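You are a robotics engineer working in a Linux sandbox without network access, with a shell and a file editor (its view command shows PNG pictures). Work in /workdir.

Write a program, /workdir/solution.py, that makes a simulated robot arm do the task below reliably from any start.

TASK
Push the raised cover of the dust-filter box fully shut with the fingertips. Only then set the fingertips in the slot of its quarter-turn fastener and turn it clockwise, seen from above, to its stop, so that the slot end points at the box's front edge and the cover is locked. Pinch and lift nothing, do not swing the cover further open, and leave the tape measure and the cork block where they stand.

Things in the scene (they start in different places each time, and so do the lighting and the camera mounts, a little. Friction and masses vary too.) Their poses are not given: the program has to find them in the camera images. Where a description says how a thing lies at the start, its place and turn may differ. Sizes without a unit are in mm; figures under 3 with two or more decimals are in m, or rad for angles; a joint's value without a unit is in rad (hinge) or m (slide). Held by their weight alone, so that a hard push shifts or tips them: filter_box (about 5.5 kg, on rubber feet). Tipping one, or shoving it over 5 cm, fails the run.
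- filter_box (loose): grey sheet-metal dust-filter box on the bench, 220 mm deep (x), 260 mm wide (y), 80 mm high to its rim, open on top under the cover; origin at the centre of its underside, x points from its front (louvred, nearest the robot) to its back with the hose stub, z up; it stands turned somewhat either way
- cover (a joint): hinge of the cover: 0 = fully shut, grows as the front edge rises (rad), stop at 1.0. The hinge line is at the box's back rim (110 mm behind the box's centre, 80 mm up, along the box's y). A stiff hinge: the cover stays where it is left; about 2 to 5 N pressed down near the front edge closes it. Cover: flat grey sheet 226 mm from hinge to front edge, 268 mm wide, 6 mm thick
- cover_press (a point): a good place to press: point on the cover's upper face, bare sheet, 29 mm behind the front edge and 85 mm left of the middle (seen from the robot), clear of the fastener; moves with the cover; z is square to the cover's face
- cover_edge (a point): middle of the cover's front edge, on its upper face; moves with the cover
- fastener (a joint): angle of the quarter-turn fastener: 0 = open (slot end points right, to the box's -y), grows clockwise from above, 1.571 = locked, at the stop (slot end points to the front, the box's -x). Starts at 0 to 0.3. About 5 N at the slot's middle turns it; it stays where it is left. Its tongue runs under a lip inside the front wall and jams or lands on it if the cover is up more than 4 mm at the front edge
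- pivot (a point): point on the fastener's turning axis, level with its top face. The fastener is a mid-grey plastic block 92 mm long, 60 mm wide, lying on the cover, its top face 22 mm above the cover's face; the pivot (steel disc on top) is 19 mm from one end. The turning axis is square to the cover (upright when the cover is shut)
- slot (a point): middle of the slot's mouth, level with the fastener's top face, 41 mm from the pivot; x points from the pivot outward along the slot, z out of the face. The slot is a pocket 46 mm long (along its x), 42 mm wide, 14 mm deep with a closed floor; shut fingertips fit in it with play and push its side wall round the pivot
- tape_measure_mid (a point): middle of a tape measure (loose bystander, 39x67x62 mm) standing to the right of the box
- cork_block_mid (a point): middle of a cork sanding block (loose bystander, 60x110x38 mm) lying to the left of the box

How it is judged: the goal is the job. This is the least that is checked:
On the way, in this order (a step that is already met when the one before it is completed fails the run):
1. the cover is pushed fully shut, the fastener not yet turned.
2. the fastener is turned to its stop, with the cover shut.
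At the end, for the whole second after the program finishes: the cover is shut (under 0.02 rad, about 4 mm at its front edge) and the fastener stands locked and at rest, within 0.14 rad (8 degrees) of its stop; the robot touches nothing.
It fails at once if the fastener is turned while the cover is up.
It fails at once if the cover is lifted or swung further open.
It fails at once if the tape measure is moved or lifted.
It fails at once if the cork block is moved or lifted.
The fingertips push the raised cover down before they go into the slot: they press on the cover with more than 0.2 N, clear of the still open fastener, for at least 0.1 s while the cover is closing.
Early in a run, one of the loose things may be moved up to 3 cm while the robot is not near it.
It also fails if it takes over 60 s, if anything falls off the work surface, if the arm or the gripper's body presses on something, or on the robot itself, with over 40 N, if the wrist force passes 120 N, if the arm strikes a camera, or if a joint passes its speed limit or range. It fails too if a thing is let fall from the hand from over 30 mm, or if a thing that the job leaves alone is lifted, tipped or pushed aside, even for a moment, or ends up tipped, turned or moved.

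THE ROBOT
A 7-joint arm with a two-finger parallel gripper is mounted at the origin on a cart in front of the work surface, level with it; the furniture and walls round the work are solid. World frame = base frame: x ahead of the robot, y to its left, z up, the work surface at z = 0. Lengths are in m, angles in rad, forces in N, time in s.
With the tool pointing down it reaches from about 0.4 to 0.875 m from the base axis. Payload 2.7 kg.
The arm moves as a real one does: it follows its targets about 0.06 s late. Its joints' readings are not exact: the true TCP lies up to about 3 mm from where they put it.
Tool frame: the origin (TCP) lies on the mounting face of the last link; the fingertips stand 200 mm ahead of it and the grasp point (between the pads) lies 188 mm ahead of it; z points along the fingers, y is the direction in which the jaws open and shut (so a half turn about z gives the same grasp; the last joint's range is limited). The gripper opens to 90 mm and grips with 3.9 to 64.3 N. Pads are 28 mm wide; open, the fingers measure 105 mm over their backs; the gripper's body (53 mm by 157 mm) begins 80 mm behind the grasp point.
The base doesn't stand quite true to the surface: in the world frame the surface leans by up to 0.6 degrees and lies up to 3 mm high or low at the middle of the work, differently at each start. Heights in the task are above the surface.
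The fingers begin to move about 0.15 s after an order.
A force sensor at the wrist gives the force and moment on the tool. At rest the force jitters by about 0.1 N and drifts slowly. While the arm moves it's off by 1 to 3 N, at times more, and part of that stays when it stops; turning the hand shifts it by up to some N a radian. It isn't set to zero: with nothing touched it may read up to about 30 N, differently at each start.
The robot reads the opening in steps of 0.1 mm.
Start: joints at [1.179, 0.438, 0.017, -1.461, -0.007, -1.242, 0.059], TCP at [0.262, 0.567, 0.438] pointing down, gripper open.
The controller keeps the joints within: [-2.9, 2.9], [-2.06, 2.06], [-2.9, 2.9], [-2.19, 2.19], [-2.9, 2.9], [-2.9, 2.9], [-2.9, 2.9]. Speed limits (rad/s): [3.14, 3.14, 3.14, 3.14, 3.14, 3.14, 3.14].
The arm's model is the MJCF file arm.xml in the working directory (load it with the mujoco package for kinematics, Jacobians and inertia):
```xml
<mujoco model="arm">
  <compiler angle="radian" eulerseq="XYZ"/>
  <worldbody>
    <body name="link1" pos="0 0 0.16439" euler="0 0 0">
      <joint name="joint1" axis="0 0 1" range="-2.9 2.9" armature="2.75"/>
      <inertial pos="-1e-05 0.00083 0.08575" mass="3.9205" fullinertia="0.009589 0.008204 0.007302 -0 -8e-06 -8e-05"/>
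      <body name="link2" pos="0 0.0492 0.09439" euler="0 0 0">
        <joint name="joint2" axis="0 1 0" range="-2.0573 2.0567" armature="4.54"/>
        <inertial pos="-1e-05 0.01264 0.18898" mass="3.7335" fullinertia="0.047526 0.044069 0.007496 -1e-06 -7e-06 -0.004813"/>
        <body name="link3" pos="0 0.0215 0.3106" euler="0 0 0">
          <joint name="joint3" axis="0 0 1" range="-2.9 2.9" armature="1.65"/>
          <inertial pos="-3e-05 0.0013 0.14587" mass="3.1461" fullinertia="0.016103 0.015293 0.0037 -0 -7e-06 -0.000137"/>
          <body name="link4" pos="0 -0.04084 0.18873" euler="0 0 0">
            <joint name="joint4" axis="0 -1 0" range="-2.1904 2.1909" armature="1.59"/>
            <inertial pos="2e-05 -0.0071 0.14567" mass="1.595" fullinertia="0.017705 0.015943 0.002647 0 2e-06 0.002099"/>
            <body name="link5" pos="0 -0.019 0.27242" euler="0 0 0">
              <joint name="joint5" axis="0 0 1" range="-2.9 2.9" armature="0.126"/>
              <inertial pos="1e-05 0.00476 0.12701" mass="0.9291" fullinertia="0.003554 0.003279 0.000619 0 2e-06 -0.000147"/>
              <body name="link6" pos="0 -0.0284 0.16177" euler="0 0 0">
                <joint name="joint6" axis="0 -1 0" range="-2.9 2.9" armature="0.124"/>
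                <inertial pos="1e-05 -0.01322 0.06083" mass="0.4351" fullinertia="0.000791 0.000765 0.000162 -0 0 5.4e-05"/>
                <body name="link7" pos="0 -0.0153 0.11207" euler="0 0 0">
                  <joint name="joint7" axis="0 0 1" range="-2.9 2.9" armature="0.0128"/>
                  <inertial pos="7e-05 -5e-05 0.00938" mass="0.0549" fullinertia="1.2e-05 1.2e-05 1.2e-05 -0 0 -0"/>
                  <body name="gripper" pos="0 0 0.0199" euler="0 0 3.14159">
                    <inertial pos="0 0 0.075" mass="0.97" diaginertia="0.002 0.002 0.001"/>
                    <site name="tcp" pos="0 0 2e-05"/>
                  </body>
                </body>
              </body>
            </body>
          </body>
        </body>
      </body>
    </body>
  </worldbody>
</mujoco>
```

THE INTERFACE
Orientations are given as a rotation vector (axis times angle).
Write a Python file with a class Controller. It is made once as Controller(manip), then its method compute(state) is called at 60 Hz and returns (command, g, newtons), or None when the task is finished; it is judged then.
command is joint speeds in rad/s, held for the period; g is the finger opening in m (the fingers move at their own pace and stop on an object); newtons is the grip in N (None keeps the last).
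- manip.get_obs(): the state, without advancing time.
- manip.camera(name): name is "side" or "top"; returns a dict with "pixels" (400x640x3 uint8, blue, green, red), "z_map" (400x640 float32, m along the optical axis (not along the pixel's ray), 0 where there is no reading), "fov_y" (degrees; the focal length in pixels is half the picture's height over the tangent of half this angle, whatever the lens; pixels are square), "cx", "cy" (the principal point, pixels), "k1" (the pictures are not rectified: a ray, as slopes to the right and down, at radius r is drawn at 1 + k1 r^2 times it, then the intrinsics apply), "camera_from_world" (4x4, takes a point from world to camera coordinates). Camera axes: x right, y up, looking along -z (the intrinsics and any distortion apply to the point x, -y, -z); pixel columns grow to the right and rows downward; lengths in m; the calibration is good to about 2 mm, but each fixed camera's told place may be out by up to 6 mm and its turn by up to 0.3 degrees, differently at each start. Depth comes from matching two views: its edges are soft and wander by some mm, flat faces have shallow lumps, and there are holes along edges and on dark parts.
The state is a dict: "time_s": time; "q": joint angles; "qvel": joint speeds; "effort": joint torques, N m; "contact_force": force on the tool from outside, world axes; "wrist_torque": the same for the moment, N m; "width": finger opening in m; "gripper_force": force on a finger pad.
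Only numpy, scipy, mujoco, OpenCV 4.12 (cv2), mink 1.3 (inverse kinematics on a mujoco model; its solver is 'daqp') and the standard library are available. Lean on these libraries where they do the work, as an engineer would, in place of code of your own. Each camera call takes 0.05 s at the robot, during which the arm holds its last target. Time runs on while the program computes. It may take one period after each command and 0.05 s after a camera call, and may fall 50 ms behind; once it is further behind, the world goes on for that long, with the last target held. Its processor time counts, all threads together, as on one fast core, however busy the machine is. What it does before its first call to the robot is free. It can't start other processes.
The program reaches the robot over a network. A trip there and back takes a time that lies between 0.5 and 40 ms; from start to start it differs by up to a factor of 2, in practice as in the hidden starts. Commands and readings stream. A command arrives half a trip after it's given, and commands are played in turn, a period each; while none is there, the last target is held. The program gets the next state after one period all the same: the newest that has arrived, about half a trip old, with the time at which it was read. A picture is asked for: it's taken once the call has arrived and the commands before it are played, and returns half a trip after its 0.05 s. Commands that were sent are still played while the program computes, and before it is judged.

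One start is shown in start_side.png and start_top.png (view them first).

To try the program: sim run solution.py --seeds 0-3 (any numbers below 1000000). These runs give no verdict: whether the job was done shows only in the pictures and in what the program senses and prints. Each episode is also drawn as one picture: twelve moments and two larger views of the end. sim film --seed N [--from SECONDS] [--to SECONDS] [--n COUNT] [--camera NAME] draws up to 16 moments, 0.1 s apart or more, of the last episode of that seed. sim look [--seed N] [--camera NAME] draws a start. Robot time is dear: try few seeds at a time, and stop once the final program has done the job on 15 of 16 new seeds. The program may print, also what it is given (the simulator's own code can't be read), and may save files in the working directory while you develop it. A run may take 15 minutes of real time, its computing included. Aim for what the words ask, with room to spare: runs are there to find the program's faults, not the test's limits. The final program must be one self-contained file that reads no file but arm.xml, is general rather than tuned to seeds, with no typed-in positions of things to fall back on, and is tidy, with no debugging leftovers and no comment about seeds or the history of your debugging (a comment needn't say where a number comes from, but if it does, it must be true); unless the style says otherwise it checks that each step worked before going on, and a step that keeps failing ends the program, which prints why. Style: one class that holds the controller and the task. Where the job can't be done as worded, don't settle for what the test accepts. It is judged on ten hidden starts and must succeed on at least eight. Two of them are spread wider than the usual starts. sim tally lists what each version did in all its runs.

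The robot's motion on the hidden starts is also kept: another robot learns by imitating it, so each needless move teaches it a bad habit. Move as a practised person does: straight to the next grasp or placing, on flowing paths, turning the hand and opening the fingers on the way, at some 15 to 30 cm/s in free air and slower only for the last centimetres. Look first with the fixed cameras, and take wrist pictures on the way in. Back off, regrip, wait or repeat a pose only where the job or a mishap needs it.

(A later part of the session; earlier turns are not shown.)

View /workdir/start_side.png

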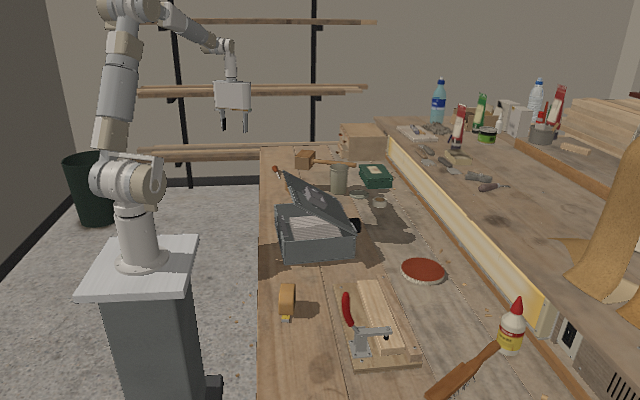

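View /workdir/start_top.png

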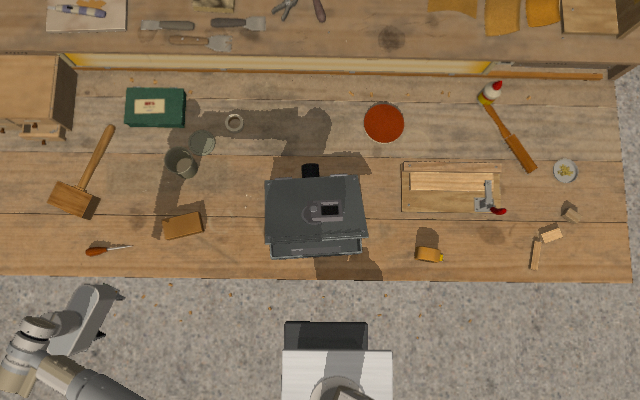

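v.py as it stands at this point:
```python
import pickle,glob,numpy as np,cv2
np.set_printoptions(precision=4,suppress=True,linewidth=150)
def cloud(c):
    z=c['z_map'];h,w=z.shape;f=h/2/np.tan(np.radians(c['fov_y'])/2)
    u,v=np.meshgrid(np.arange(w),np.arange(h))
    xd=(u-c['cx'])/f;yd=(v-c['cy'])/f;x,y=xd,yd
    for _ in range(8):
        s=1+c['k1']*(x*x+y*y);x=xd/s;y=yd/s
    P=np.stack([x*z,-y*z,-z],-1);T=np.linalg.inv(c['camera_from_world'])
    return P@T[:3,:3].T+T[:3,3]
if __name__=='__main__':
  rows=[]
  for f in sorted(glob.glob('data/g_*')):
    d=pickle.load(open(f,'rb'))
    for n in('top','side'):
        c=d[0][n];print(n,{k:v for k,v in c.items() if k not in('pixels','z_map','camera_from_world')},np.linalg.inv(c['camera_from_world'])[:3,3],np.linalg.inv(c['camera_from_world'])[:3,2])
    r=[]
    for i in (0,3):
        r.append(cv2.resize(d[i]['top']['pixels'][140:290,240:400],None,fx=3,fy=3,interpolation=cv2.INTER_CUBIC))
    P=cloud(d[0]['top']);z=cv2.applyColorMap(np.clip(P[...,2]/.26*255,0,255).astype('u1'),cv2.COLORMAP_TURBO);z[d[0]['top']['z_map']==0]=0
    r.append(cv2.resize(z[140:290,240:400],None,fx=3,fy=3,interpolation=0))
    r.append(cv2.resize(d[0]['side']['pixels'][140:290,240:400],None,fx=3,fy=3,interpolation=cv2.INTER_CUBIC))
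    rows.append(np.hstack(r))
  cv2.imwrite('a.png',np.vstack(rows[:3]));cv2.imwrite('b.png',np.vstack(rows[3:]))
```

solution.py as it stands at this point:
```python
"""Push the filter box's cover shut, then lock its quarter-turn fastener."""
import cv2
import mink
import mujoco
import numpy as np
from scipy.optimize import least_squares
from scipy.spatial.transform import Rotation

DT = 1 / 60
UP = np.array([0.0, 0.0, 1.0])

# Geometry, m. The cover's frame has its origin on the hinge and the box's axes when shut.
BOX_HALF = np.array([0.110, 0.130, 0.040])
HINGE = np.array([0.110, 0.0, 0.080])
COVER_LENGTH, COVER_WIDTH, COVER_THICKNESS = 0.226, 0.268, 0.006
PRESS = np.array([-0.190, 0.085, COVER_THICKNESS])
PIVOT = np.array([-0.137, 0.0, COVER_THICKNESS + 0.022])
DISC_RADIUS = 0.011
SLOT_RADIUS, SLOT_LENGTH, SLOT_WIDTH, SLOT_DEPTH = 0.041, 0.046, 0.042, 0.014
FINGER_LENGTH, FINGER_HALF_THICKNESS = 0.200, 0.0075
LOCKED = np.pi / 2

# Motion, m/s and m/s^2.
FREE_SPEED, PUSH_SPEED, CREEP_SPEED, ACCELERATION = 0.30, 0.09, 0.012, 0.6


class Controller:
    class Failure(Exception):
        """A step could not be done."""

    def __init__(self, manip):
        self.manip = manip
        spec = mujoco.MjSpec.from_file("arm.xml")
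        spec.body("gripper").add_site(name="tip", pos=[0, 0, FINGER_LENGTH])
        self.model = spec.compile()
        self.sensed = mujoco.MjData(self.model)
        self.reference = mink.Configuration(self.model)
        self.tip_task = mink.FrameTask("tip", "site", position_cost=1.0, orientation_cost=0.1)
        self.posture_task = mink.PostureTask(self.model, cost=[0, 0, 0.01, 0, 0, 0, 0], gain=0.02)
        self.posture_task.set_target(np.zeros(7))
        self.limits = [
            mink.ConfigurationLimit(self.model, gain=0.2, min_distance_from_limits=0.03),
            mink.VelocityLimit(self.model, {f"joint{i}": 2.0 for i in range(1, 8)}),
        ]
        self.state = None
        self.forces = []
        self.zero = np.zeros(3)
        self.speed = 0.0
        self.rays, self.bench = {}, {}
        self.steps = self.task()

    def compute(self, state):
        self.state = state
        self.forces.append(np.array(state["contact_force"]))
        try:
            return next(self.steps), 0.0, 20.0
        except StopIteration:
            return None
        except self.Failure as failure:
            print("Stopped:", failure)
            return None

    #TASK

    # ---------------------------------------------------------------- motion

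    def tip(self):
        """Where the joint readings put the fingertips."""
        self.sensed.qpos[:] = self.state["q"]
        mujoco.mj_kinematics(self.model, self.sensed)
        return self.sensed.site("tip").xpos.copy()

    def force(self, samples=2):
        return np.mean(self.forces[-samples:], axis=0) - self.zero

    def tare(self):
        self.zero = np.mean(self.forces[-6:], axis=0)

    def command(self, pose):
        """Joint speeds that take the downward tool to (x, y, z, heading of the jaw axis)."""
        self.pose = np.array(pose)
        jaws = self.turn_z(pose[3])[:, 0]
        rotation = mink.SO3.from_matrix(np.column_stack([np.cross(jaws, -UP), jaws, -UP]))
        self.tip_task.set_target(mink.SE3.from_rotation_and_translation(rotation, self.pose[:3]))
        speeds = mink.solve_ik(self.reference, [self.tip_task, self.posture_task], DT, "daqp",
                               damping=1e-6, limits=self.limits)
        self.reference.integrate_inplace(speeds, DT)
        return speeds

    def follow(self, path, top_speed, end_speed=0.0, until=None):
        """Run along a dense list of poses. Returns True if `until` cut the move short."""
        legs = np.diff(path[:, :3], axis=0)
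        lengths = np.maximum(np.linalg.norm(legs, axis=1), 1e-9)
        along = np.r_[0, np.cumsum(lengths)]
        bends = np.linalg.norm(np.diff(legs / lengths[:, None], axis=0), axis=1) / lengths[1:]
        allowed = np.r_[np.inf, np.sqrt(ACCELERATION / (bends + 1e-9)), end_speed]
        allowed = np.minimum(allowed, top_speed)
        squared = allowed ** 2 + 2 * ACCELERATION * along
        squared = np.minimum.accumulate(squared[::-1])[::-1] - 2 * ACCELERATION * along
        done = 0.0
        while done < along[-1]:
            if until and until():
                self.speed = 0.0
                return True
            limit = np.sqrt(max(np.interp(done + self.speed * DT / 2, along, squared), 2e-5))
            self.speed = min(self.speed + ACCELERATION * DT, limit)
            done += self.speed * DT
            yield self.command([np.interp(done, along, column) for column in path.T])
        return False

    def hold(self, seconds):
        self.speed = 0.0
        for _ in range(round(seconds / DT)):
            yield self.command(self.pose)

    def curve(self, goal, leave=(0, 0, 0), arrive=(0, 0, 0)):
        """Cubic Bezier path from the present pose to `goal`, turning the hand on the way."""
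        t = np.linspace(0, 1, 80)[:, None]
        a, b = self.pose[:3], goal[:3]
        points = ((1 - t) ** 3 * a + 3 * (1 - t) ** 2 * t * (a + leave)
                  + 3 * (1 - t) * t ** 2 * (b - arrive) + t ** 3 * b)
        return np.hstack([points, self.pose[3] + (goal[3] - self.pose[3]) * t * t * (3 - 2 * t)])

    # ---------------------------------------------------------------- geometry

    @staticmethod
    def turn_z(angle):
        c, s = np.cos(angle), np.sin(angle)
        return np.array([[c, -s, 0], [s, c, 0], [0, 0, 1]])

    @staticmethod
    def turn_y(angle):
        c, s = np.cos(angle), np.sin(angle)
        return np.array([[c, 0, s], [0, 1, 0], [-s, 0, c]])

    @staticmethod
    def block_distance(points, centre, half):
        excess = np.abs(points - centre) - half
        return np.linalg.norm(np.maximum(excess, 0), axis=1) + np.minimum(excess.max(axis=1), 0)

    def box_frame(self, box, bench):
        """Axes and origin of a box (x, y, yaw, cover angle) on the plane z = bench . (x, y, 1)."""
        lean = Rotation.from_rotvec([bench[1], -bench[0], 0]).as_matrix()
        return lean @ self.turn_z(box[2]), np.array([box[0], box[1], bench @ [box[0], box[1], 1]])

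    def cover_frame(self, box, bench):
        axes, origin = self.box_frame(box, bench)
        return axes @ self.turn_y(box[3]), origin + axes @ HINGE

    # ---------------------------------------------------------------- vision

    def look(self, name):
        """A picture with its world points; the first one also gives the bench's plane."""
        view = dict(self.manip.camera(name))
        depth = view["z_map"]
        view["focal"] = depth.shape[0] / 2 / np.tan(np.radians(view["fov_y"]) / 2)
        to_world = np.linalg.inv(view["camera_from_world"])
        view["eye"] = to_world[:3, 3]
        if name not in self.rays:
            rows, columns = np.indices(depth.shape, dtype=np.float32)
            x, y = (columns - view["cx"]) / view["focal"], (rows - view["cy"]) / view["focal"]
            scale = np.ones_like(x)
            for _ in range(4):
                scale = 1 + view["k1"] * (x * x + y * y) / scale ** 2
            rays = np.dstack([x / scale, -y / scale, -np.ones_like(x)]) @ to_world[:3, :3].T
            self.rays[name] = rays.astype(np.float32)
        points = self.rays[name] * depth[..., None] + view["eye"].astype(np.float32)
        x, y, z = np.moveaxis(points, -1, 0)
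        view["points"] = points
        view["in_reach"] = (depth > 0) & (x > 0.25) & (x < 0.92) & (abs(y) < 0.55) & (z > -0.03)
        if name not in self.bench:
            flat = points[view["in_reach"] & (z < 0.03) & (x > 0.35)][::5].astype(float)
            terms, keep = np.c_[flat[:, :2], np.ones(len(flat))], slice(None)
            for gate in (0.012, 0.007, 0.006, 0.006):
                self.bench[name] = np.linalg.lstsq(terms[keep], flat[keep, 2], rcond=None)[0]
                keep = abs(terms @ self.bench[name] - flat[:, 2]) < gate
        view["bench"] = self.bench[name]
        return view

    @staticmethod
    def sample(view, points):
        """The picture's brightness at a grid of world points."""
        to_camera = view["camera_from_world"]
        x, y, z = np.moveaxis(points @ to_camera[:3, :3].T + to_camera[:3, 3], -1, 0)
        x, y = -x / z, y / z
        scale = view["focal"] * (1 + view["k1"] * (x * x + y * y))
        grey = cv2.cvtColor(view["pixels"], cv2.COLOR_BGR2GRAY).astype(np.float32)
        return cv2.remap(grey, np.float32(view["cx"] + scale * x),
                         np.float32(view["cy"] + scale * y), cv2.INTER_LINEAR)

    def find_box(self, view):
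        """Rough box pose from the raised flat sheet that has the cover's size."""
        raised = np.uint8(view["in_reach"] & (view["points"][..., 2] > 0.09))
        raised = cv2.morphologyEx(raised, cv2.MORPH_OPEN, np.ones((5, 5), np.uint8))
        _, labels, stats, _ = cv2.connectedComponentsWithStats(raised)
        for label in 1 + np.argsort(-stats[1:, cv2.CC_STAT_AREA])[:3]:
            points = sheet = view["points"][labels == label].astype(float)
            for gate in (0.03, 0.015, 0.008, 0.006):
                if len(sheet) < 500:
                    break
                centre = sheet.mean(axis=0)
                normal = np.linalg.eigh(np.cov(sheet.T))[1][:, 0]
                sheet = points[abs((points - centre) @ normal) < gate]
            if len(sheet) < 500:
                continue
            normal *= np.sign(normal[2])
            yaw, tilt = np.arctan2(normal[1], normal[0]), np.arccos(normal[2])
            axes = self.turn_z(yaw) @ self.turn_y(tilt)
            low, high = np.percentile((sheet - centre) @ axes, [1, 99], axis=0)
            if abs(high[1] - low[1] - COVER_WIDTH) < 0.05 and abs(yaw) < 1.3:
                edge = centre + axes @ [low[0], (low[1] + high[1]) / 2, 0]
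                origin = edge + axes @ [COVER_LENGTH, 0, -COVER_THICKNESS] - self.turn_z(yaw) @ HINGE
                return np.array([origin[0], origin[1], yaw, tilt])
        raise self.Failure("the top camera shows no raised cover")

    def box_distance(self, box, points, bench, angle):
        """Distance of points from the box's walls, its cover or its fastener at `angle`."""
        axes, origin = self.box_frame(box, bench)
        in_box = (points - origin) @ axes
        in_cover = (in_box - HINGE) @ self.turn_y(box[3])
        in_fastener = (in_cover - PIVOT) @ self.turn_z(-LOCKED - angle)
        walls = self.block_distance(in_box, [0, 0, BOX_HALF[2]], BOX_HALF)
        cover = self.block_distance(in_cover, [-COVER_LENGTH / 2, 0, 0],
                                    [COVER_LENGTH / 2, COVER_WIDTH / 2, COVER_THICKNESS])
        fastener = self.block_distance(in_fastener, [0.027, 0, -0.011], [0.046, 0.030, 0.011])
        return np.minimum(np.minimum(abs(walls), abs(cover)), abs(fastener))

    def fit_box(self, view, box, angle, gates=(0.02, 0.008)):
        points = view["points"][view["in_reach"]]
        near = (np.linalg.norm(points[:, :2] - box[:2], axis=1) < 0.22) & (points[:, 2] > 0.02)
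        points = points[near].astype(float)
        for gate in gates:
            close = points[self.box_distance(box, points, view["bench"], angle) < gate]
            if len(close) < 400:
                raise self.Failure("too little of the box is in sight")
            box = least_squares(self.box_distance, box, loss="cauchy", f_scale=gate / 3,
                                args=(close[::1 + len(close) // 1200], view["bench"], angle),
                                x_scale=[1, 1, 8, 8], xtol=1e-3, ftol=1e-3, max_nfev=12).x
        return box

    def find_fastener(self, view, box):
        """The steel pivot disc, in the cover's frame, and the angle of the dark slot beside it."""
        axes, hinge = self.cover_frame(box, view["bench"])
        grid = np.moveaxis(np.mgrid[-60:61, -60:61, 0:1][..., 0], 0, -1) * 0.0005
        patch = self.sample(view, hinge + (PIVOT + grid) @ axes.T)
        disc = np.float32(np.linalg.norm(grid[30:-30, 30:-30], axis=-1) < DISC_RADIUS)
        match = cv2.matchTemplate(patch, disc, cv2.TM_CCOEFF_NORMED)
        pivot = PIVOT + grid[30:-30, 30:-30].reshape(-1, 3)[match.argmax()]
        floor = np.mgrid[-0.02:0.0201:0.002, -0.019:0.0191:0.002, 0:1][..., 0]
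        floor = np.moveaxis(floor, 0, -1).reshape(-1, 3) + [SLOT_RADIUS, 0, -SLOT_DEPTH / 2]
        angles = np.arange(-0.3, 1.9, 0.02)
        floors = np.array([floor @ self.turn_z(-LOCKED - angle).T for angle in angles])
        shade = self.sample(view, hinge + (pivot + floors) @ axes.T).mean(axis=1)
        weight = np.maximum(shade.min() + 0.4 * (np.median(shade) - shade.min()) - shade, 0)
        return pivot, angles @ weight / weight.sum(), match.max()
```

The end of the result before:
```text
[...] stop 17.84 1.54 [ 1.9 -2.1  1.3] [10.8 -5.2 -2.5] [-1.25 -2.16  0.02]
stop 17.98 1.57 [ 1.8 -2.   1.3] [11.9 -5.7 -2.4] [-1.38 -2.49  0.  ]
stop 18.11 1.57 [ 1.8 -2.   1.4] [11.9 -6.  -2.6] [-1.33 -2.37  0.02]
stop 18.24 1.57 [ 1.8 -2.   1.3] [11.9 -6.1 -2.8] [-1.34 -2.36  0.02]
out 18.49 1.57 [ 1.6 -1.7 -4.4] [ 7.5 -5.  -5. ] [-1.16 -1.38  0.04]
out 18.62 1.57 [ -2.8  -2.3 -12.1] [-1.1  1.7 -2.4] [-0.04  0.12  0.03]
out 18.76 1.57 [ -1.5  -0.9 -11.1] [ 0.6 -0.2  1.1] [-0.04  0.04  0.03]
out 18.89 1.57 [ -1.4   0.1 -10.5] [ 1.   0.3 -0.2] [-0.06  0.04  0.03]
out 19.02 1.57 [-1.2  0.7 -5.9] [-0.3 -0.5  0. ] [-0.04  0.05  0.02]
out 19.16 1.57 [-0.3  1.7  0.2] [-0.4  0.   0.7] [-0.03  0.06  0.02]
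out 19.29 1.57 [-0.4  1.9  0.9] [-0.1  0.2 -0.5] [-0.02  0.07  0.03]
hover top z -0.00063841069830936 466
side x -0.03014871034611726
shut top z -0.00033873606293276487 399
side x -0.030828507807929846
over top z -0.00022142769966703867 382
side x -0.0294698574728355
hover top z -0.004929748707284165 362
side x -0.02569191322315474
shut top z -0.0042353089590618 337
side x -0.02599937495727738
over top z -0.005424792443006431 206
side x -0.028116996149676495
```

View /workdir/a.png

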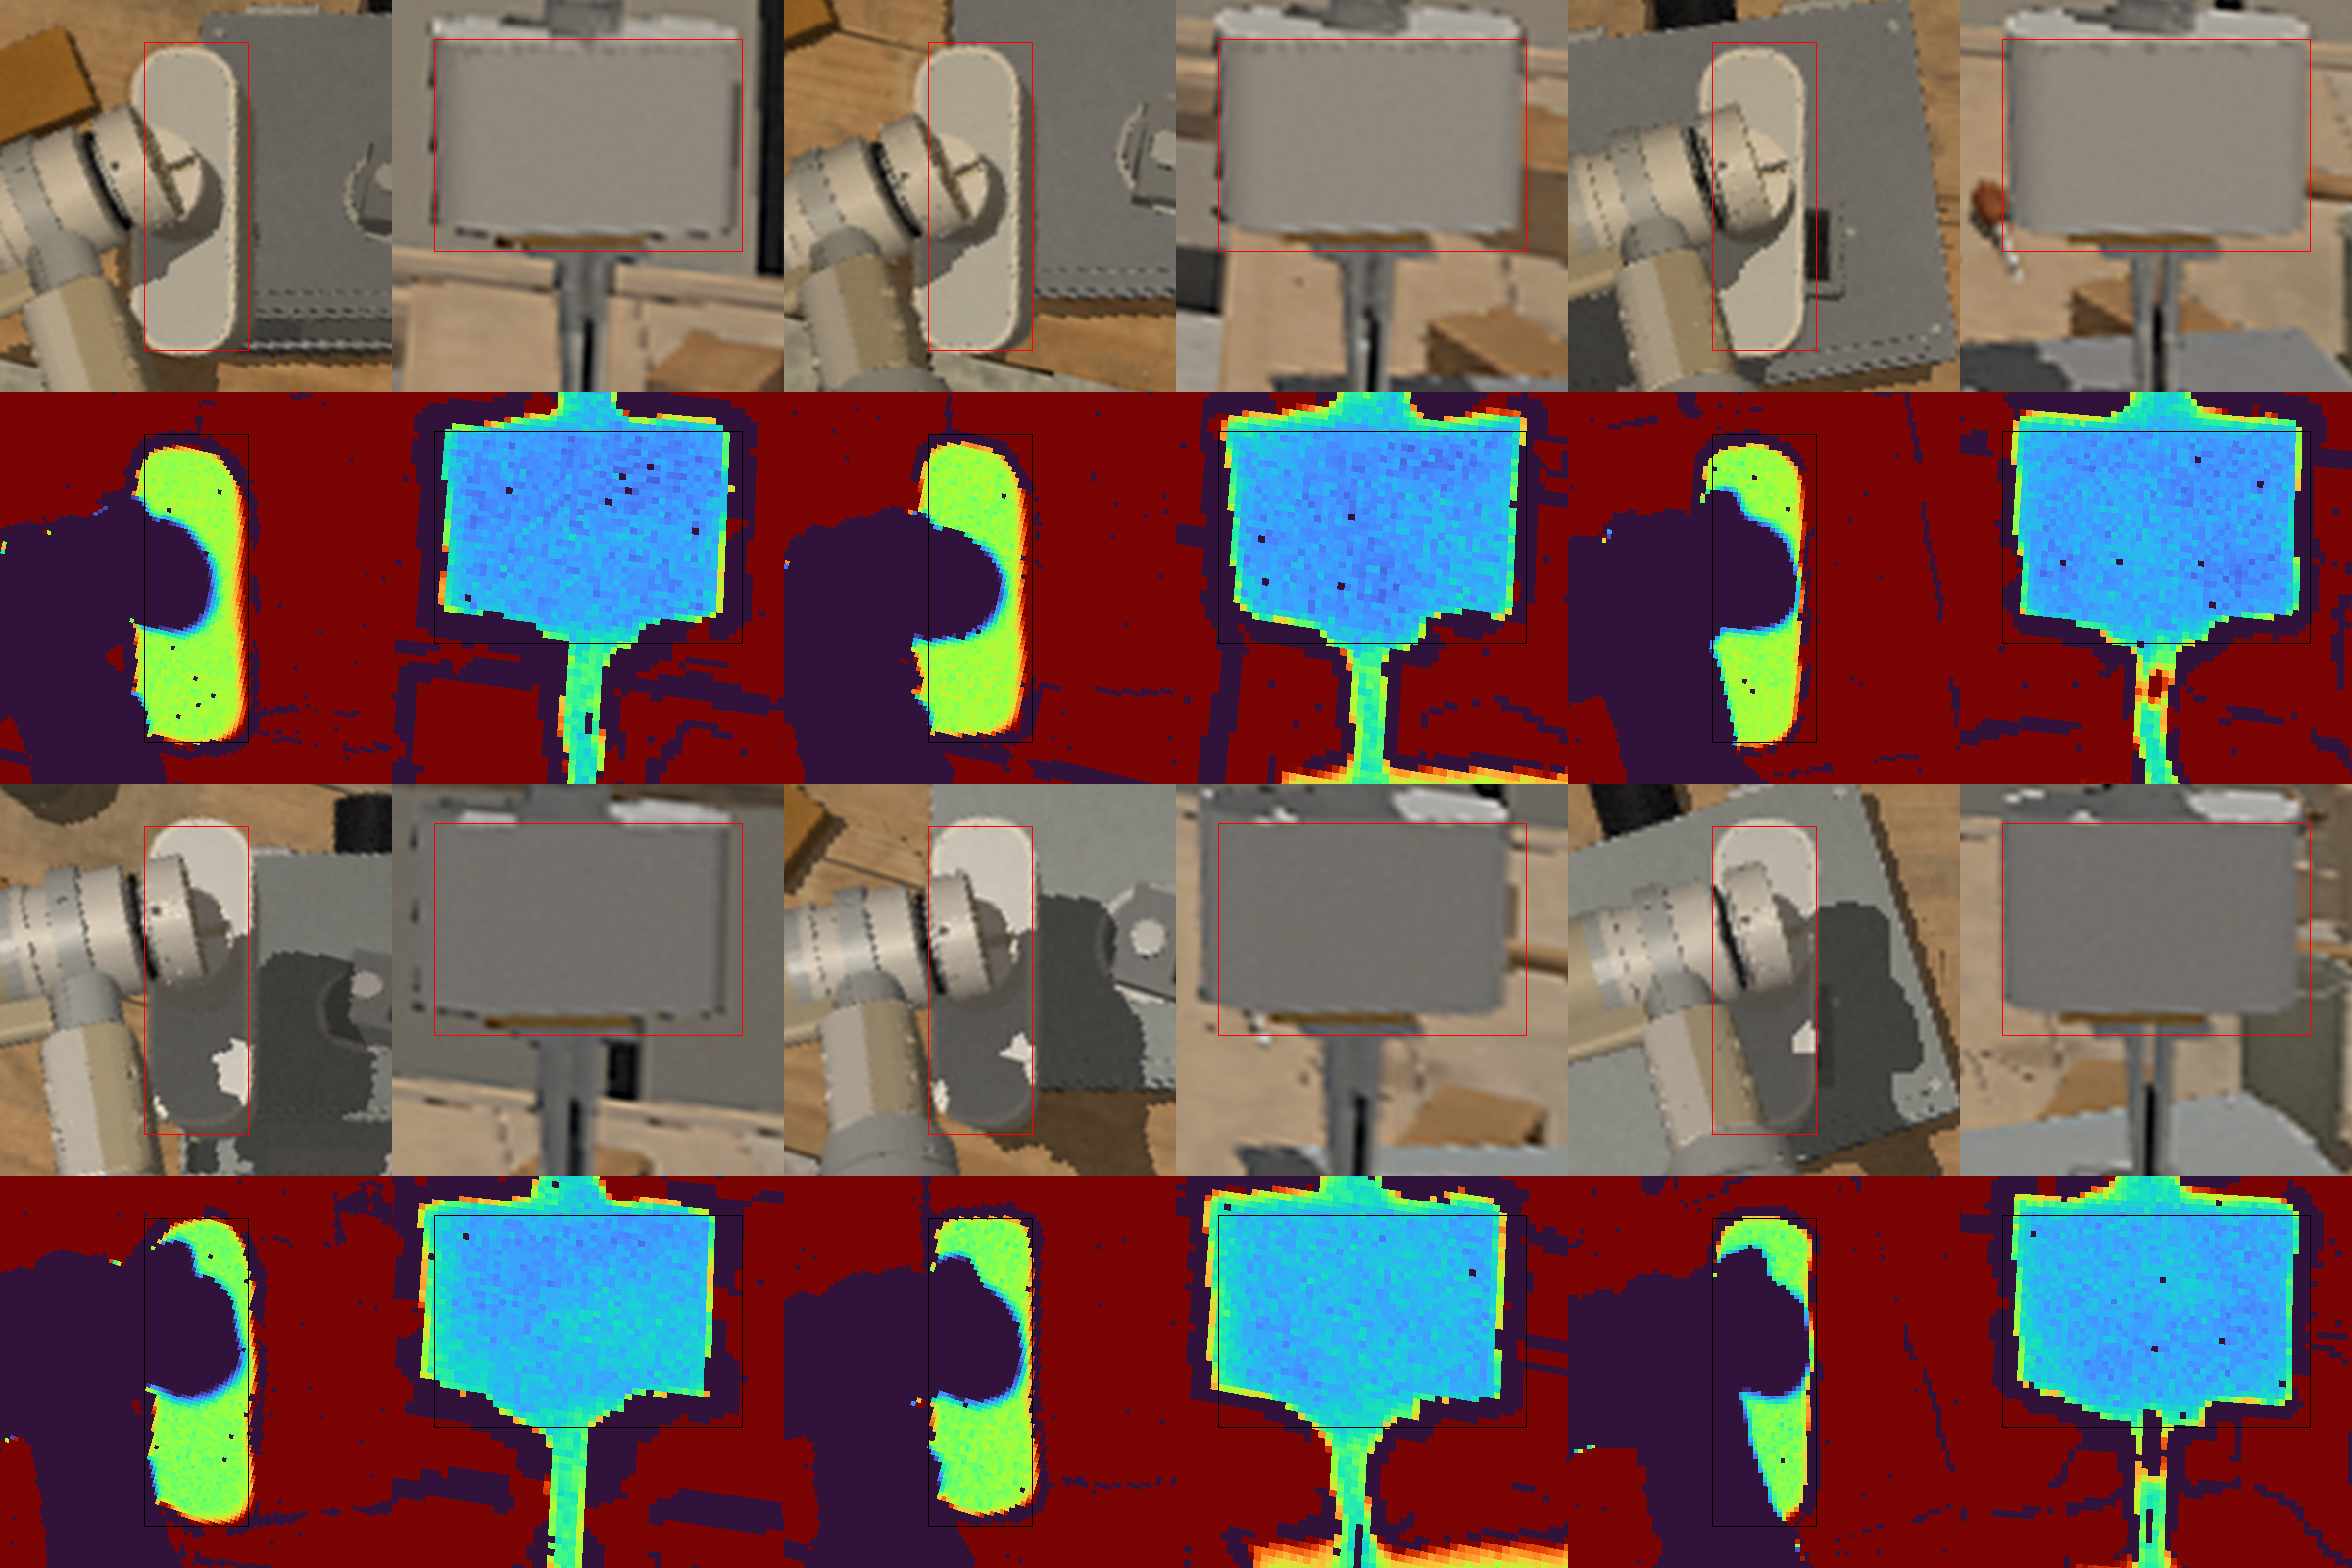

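```bash
cd /workdir; cat > edit.py <<'E'
s=open('solution.py').read()
s=s.replace('''FINGER_LENGTH, FINGER_HALF_THICKNESS = 0.200, 0.0075
LOCKED = np.pi / 2

# Motion, m/s and m/s^2.
FREE_SPEED, PUSH_SPEED, CREEP_SPEED, ACCELERATION = 0.30, 0.09, 0.012, 0.6
''','''FASTENER_MIDDLE, FASTENER_HALF = np.array([0.027, 0, -0.011]), np.array([0.046, 0.030, 0.011])
FINGER_LENGTH, FINGER_HALF_WIDTH, FINGER_HALF_THICKNESS = 0.200, 0.014, 0.0075
HAND_HALF, HAND_CORNER = np.array([0.0265, 0.0785]), 0.022
LOCKED = np.pi / 2

INSERTION = 0.010  # depth of the fingertips in the slot
LEAD = 0.2  # the hand turns this far ahead of the slot, so its outer edge pushes: the longest lever

# Motion, m/s and m/s^2.
FREE_SPEED, PUSH_SPEED, TURN_SPEED, ENTRY_SPEED, CREEP_SPEED = 0.30, 0.12, 0.06, 0.03, 0.018
ACCELERATION = 0.6
''')
s=s.replace('SLOT_RADIUS, SLOT_LENGTH, SLOT_WIDTH, SLOT_DEPTH = 0.041, 0.046, 0.042, 0.014','SLOT_RADIUS, SLOT_WIDTH, SLOT_DEPTH = 0.041, 0.042, 0.014')
s=s.replace('''        self.forces = []
        self.zero = np.zeros(3)
        self.speed = 0.0
        self.rays, self.bench = {}, {}
''','''        self.wrenches, self.zero = [], np.zeros(6)
        self.pose, self.speed = None, 0.0  # commanded fingertips: x, y, z, heading of the jaw axis
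        self.rays, self.benches = {}, {}  # by camera
        self.bench = None  # the work surface: z = bench . (x, y, 1)
        self.box = self.side_box = None  # x, y, yaw, cover angle, as the top and side cameras see it
        self.pivot, self.angle = None, None  # the fastener's pivot for the arm, and its angle
''')
s=s.replace('''self.forces.append(np.array(state["contact_force"]))''','''self.wrenches.append(np.r_[state["contact_force"], state["wrist_torque"]])''')
s=s.replace('''    #TASK
''','''    # ---------------------------------------------------------------- task

    def task(self):
        self.reference.update(np.array(self.state["q"]))
        tip, axes = self.tool()
        self.pose = np.r_[tip, np.arctan2(axes[1, 1], axes[0, 1])]
        self.survey()
        yield from self.approach()
        yield from self.shut_cover()
        self.aim_at_fastener()
        for _ in range(2):
            yield from self.enter_slot()
            met_stop = yield from self.turn_fastener()
            yield from self.withdraw()
            cover, self.angle = self.inspect()
            if cover > 0.06:
                raise self.Failure(f"the cover stands {cover:.2f} rad open")
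            if met_stop and self.angle > LOCKED - 0.3:
                print(f"Locked: cover seen at {cover:.3f} rad, fastener at {self.angle:.2f} rad.")
                return
        raise self.Failure(f"the fastener does not reach its stop; it is at {self.angle:.2f} rad")

    def survey(self):
        """Find the bench, the box and the fastener before moving."""
        top, side = self.look("top"), self.look("side")
        self.bench = (top["bench"] + side["bench"]) / 2
        self.box = self.fit_box(top, self.find_box(top), 0.15)
        fastener = self.find_fastener(top, self.box)
        if fastener is None:
            raise self.Failure("the top camera shows no fastener on the cover")
        # The disc is sharper than the depth edges, so it settles where the box is.
        disc, self.angle = fastener
        self.box[:2] += (self.cover_frame(self.box, top["bench"])[0] @ (disc - PIVOT))[:2]
        self.side_box = self.fit_box(side, self.box, self.angle)

    def approach(self):
        """Swing in over the cover's edge and see whether the box has been moved meanwhile."""
        axes, hinge = self.cover_frame(self.box, self.bench)
        goal = self.press_pose(self.box[3] + 0.1)
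        goal[2] = (hinge + axes @ [-COVER_LENGTH, 0, COVER_THICKNESS])[2] + 0.025
        leave = 0.35 * (goal - self.pose)[:3] + 0.03 * UP
        yield from self.follow(self.curve(goal, leave, -0.06 * UP), FREE_SPEED, 0.05)
        seen = self.fit_box(self.look("side"), self.side_box, self.angle, (0.045, 0.02, 0.008))
        shift = seen - self.side_box
        if np.linalg.norm(shift[:2]) > 0.005 or abs(shift[2]) > 0.04:
            self.box[:3] += shift[:3]
            self.side_box = seen

    def shut_cover(self):
        """Push along the cover's arc until it bears on the rim."""
        self.tare()
        arc = np.array([self.press_pose(angle) for angle in np.linspace(self.box[3], 0.04, 40)])
        tangent = (arc[1] - arc[0])[:3]
        lead_in = self.curve(arc[0], -0.012 * UP, 0.012 * tangent / np.linalg.norm(tangent))
        yield from self.follow(np.vstack([lead_in, arc[1:]]), PUSH_SPEED, CREEP_SPEED,
                               until=lambda: self.wrench()[2] > 16)
        for force in (9, 20):
            bears = yield from self.follow(self.curve(self.press_pose(-0.07)), CREEP_SPEED,
                                           until=lambda: self.wrench()[2] > force)
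            gap = self.tool()[0][2] - self.press_pose(0)[2]
            if bears and gap < 0.009:
                self.box[3] = 0.0
                return
        yield from self.follow(self.curve(self.pose + [0, 0, 0.05, 0]), FREE_SPEED)
        raise self.Failure(f"the cover did not shut; the push ended {gap * 1000:.0f} mm above it")

    def aim_at_fastener(self):
        """Place the pivot relative to the hand: sideways by one picture of both, height by touch."""
        top = self.look("top")
        disc = PIVOT
        fastener = self.find_fastener(top, self.box)
        if fastener is not None:  # the arm or its shadow may hide it
            disc, self.angle = fastener
        axes, hinge = self.cover_frame(self.box, top["bench"])
        self.pivot = hinge + axes @ disc - self.hand_offset(top)
        tip = self.tool()[0]
        self.pivot[2] = tip[2] + self.bench[:2] @ (self.pivot - tip)[:2] + PIVOT[2] - COVER_THICKNESS

    def enter_slot(self):
        """Hop to the slot and go in; after landing on its rim, try a little to each side."""
        for shift in ((0, 0), (0.007, 0), (-0.007, 0), (0, 0.009), (0, -0.009)):
            shift = self.turn_z(self.box[2] - LOCKED - self.angle) @ [*shift, 0]
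            above = self.slot_pose(self.angle, 0.005) + np.r_[shift, 0]
            reach = np.linalg.norm((above - self.pose)[:2])
            hop = self.curve(above, UP * (0.008 + 0.35 * reach), -UP * (0.003 + 0.25 * reach))
            yield from self.follow(hop, FREE_SPEED, ENTRY_SPEED)
            self.tare()
            inside = above - [0, 0, 0.005 + INSERTION, 0]
            blocked = yield from self.follow(self.curve(inside), ENTRY_SPEED,
                                             until=lambda: self.wrench()[2] > 5)
            if not blocked or self.tool()[0][2] < self.pivot[2] - 0.006:
                self.pivot += shift
                return
        yield from self.withdraw()
        raise self.Failure("the fingertips do not go into the slot")

    def turn_fastener(self):
        """Push the slot's wall round the pivot. Returns whether the stop was felt where it belongs."""
        self.tare()
        first = min(self.angle, LOCKED - 0.35)
        arc = np.array([self.turn_pose(angle) for angle in np.linspace(first, LOCKED - 0.14, 50)])
        tangent = (arc[2] - arc[1])[:3]
        lead_in = self.curve(arc[1], arrive=0.004 * tangent / np.linalg.norm(tangent))
        jammed = yield from self.follow(np.vstack([lead_in, arc[2:]]), TURN_SPEED, CREEP_SPEED,
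                                        until=lambda: self.resistance() > 0.9)
        if not jammed:
            friction = max(self.resistance(20), 0.2)
            arc = np.array([self.turn_pose(LOCKED + more) for more in np.linspace(-0.14, 0.35, 20)])
            jammed = yield from self.follow(arc, CREEP_SPEED,
                                            until=lambda: self.resistance() > friction + 0.35)
        return jammed and self.box[2] - self.pose[3] - LEAD > LOCKED - 0.2

    def withdraw(self):
        """Ease off the slot's wall and rise clear."""
        back = 0.008 * self.turn_z(self.pose[3])[:, 0]
        yield from self.follow(self.curve(self.pose + np.r_[back + 0.06 * UP, 0], back, 0.05 * UP),
                               FREE_SPEED)

    def inspect(self):
        """The cover's and the fastener's angles as the side camera sees them."""
        side = self.look("side")
        box = self.fit_box(side, np.r_[self.side_box[:3], 0.0], LOCKED)
        axes, hinge = self.cover_frame(box, side["bench"])
        points = (side["points"][side["in_reach"]] - hinge) @ axes - PIVOT
        points = points[(abs(points[:, 2] + 0.003) < 0.009) & (np.hypot(*points.T[:2]) < 0.09)]
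        angles = np.arange(-0.1, 1.9, 0.02)
        misfit = [np.clip(self.block_distance(points @ self.turn_z(-LOCKED - angle), FASTENER_MIDDLE,
                                              FASTENER_HALF - [0, 0.008, 0]), 0, 0.02) for angle in angles]
        return box[3], angles[np.argmin(np.sum(np.square(misfit), axis=1))]

    def press_pose(self, cover_angle):
        """Fingertips on the cover; on the slope it is their front edge that touches."""
        axes, hinge = self.cover_frame(np.r_[self.box[:3], cover_angle], self.bench)
        edge_to_middle = FINGER_HALF_THICKNESS * self.turn_z(self.box[2])[:, 0]
        return np.r_[hinge + axes @ PRESS + edge_to_middle, self.box[2]]

    def slot_pose(self, angle, height, ahead=0.0, lead=0.0):
        """Fingertips over the slot at a fastener angle, `ahead` of its middle in the turn."""
        offset = self.turn_z(self.box[2] - LOCKED - angle) @ [SLOT_RADIUS, -ahead, height]
        return np.r_[self.pivot + offset, self.box[2] - angle - lead]

    def turn_pose(self, angle):
        """Fingertips against the slot's leading wall."""
        extent = FINGER_HALF_WIDTH * np.sin(LEAD) + FINGER_HALF_THICKNESS * np.cos(LEAD)
        return self.slot_pose(angle, -INSERTION, SLOT_WIDTH / 2 - extent, LEAD)
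''')
a=s.index('    def tip(self)');b=s.index('    def command(')
s=s[:a]+'''    def tool(self):
        """The fingertips' place and axes by the joint readings."""
        self.sensed.qpos[:] = self.state["q"]
        mujoco.mj_kinematics(self.model, self.sensed)
        site = self.sensed.site("tip")
        return site.xpos.copy(), site.xmat.reshape(3, 3).copy()

    def wrench(self, samples=2):
        return np.mean(self.wrenches[-samples:], axis=0) - self.zero

    def tare(self):
        self.zero = np.mean(self.wrenches[-12:], axis=0)

    def resistance(self, samples=2):
        """The fastener's moment against the turn. Unlike the force, wall friction adds nothing to it."""
        wrench = self.wrench(samples)
        return np.cross(self.tool()[0] - self.pivot, wrench[:3])[2] + wrench[5]

'''+s[b:]
a=s.index('    def hold(');b=s.index('    def curve(');s=s[:a]+s[b:]
s=s.replace('self.bench[name]','self.benches[name]').replace('not in self.bench:','not in self.benches:')
s=s.replace('[0.027, 0, -0.011], [0.046, 0.030, 0.011])\n        return','FASTENER_MIDDLE, FASTENER_HALF)\n        return')
a=s.index('    @staticmethod\n    def sample');b=s.index('    def find_box')
s=s[:a]+'''    @staticmethod
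    def sample(view, image, points, interpolation=cv2.INTER_LINEAR):
        """An image's values at a grid of world points."""
        to_camera = view["camera_from_world"]
        x, y, z = np.moveaxis(points @ to_camera[:3, :3].T + to_camera[:3, 3], -1, 0)
        x, y = -x / z, y / z
        scale = view["focal"] * (1 + view["k1"] * (x * x + y * y))
        return cv2.remap(image, np.float32(view["cx"] + scale * x),
                         np.float32(view["cy"] + scale * y), interpolation)

    @staticmethod
    def grid(half_x, half_y, step):
        """Points on the plane z = 0, centred on the origin."""
        nx, ny = round(half_x / step), round(half_y / step)
        return np.moveaxis(np.mgrid[-nx:nx + 1, -ny:ny + 1, 0:1][..., 0], 0, -1) * step

'''+s[b:]
s=s.replace('''        view["points"] = points
''','''        view["points"] = points
        view["grey"] = np.float32(cv2.cvtColor(view["pixels"], cv2.COLOR_BGR2GRAY))
''')
a=s.index('    def find_fastener')
s=s[:a]+'''    def find_fastener(self, view, box):
        """The bright pivot disc, in the cover's frame, and the angle of the dark slot; None if unclear."""
        axes, hinge = self.cover_frame(box, view["bench"])
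        patch = self.sample(view, view["grey"], hinge + (PIVOT + self.grid(0.03, 0.03, 0.0005)) @ axes.T)
        shifts = self.grid(0.015, 0.015, 0.0005)
        disc = np.float32(np.linalg.norm(shifts, axis=-1) < DISC_RADIUS)
        match = cv2.matchTemplate(patch, disc, cv2.TM_CCOEFF_NORMED)
        pivot = PIVOT + shifts.reshape(-1, 3)[match.argmax()]
        pocket = self.grid(0.02, 0.018, 0.002).reshape(-1, 3) + [SLOT_RADIUS, 0, -SLOT_DEPTH / 2]
        angles = np.arange(-0.5, 0.9, 0.02)
        pockets = hinge + (pivot + [pocket @ self.turn_z(-LOCKED - angle).T for angle in angles]) @ axes.T
        shade = self.sample(view, view["grey"], pockets).mean(axis=1)
        heights = self.sample(view, view["points"], pockets)[..., 2] - pockets[..., 2]
        depths = self.sample(view, view["z_map"], pockets, cv2.INTER_NEAREST)
        hidden = np.mean((depths > 0) & (heights > 0.05))
        if match.max() < 0.7 or hidden > 0.2 or shade.min() > 0.8 * shade.max():
            return None
        weight = np.maximum(0.7 * shade.min() + 0.3 * shade.max() - shade, 0)
        return pivot, angles @ weight / weight.sum()

    def hand_offset(self, view):
        """Where the top camera sees the hand's flat top, less where the joints put it."""
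        tip, axes = self.tool()
        top = tip - FINGER_LENGTH * axes[:, 2]
        step, reach = 0.001, 18
        plane = self.grid(0.05, 0.10, step)
        inner = np.abs(plane[..., :2]) - (HAND_HALF - HAND_CORNER)
        outline = np.linalg.norm(np.maximum(inner, 0), axis=-1) - HAND_CORNER

        # Depth gives the face's height and its rough place.
        seen = self.sample(view, view["points"], top + plane @ axes.T, cv2.INTER_NEAREST)
        below = (seen - top) @ axes[:, 2]
        face = (abs(below) < 0.015) & (outline < 0)
        if face.sum() < 800:
            return np.zeros(3)
        level = np.median(below[face])
        world = top + (plane + [0, 0, level]) @ axes.T
        below = (self.sample(view, view["points"], world, cv2.INTER_NEAREST) - top) @ axes[:, 2] - level
        face = abs(below) < 0.008
        crop = np.s_[reach:-reach, reach:-reach]
        rough = cv2.matchTemplate(np.float32(face) - np.float32(below > 0.015),
                                  np.float32(outline < 0)[crop], cv2.TM_CCORR)
        shifts = self.grid(reach * step, reach * step, step).reshape(-1, 3)
        rough = shifts[rough.argmax()]

        # The picture's edges along the outline, where the wrist does not hide it, sharpen that.
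        brightness = np.log(self.sample(view, view["grey"], world) + 10)
        slopes = np.gradient(cv2.GaussianBlur(brightness, (0, 0), 1.0))
        rim = np.argwhere(abs(outline) <= step / 2)
        normals = np.array([slope[tuple(rim.T)] for slope in np.gradient(outline, step)])
        clear = cv2.dilate(np.uint8(face), np.ones((11, 11), np.uint8)) > 0
        shifts = shifts[np.linalg.norm(shifts - rough, axis=1) < 0.0065]
        scores = []
        for shift in np.rint(shifts[:, :2] / step).astype(int):
            at = tuple((rim + shift).T)
            across = abs(slopes[0][at] * normals[0] + slopes[1][at] * normals[1])
            scores.append(np.sqrt(across) @ clear[at])
        return axes @ shifts[np.argmax(scores)]
'''
open('solution.py','w').write(s)
E
python edit.py
cat > off.py <<'E'
from v import *
import solution,time,sys
class M:
    def camera(s,n): return {k:v for k,v in s.v[n].items() if k in('pixels','z_map','fov_y','cx','cy','k1','camera_from_world')}
if __name__=='__main__':
  rng=np.random.default_rng(0)
  for f in sorted(glob.glob('data/g_*')):
    m=M();m.v=pickle.load(open(f,'rb'))[0];c=solution.Controller(m);t=time.time();c.survey();print(c.box,c.angle,c.side_box,time.time()-t)
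    m.v=pickle.load(open(f,'rb'))[3];v=c.look('side');E=[];t=time.time()
    for a in np.arange(0,6.28,.4):
        E.append(c.fit_box(v,c.side_box+[.032*np.cos(a),.032*np.sin(a),rng.uniform(-.1,.1),0],c.angle,(.045,.02,.008))-c.side_box)
    print('   worst',abs(np.array(E)).max(0),(time.time()-t)/16)
  for f in sorted(glob.glob('data/r_*')):
    r=pickle.load(open(f,'rb'));m=M();m.v=r['views']['start'];c=solution.Controller(m);c.survey();print(c.box,c.angle)
    for k in('hover','shut','over'):
        m.v=r['views'][k];c.state=m.v['st'];v=c.look('top');t=time.time();print(k,c.hand_offset(v),time.time()-t)
    m.v=r['views']['shut'];c.state=m.v['st'];c.box[3]=0;print(c.find_fastener(c.look('top'),c.box));c.aim_at_fastener();print(c.pivot,c.angle,(c.pivot-r['piv'])@c.turn_z(r['box'][2]-np.pi/2-r['ang']))
    m.v=r['views']['end'];print('end',c.inspect())
    L=r['log'];F=lambda ph,s:np.mean([l[8:11] for p,l in L if p==ph][s],0)
    print(F('push',np.s_[30:])-F('a',np.s_[-10:]),F('creep',np.s_[5:-15])-F('a',np.s_[-10:]))
E
OMP_NUM_THREADS=1 python off.py
```

```text
[0.5651 0.172  0.2989 0.5429] 0.3244734654353911 [0.5605 0.1683 0.2901 0.5348] 0.08053970336914062
   worst [0.0013 0.0011 0.0047 0.0731] 0.022847771644592285
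[ 0.6063  0.0419 -0.2615  0.4813] 0.2619768894447713 [ 0.6038  0.0431 -0.2649  0.484 ] 0.07984733581542969
   worst [0.0181 0.0046 0.0031 0.021 ] 0.030468150973320007
[0.5204 0.2148 0.2173 0.3852] 0.1319963476071778 [0.5294 0.1998 0.2076 0.3942] 0.07418417930603027
   worst [0.0013 0.0008 0.0121 0.0572] 0.02395440638065338
[0.5764 0.0364 0.2408 0.3263] 0.14659802309562486 [0.581  0.0389 0.2477 0.3239] 0.0786888599395752
   worst [0.0006 0.0004 0.013  0.0681] 0.026178821921348572
[0.5727 0.1233 0.0346 0.3143] 0.14203596638700133 [0.576  0.1211 0.02   0.3114] 0.0779578685760498
   worst [0.0037 0.0004 0.0058 0.0666] 0.02836066484451294
[ 0.5661  0.0252 -0.3343  0.4816] 0.14121130721419803 [ 0.5711  0.0186 -0.3371  0.4796] 0.08712077140808105
   worst [0.019  0.0073 0.0153 0.0608] 0.032740458846092224
[0.5204 0.2148 0.2173 0.3852] 0.1319963476071778
hover [-0.0042  0.0052 -0.    ] 0.006024837493896484
shut [-0.0035  0.0064  0.    ] 0.005323648452758789
over [-0.0035  0.0057 -0.    ] 0.005098581314086914
(array([-0.138,  0.   ,  0.028]), np.float64(0.1384453611447217))
[0.4974 0.2021 0.1059] 0.1384453611447217 [ 0.0072 -0.0013  0.0002]
end (np.float64(0.007938596457294366), np.float64(0.16000000000000006))
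[ 0.0537 -0.9058  0.5587] [-0.4818  0.0395  0.0288]
[0.5651 0.172  0.2989 0.5429] 0.3244734654353911
hover [ 0.0035 -0.001   0.    ] 0.005210399627685547
shut [ 0.0044 -0.0007  0.    ] 0.00508880615234375
over [ 0.004  -0.0001  0.    ] 0.005017995834350586
(array([-0.1385,  0.001 ,  0.028 ]), np.float64(0.2746508975857746))
[0.5333 0.1647 0.1086] 0.2746508975857746 [-0.0013 -0.0058 -0.0002]
end (np.float64(0.00270291174421276), np.float64(1.4600000000000002))
[ 0.1035 -0.7805  1.2802] [-0.2193 -0.1728  0.9282]
```

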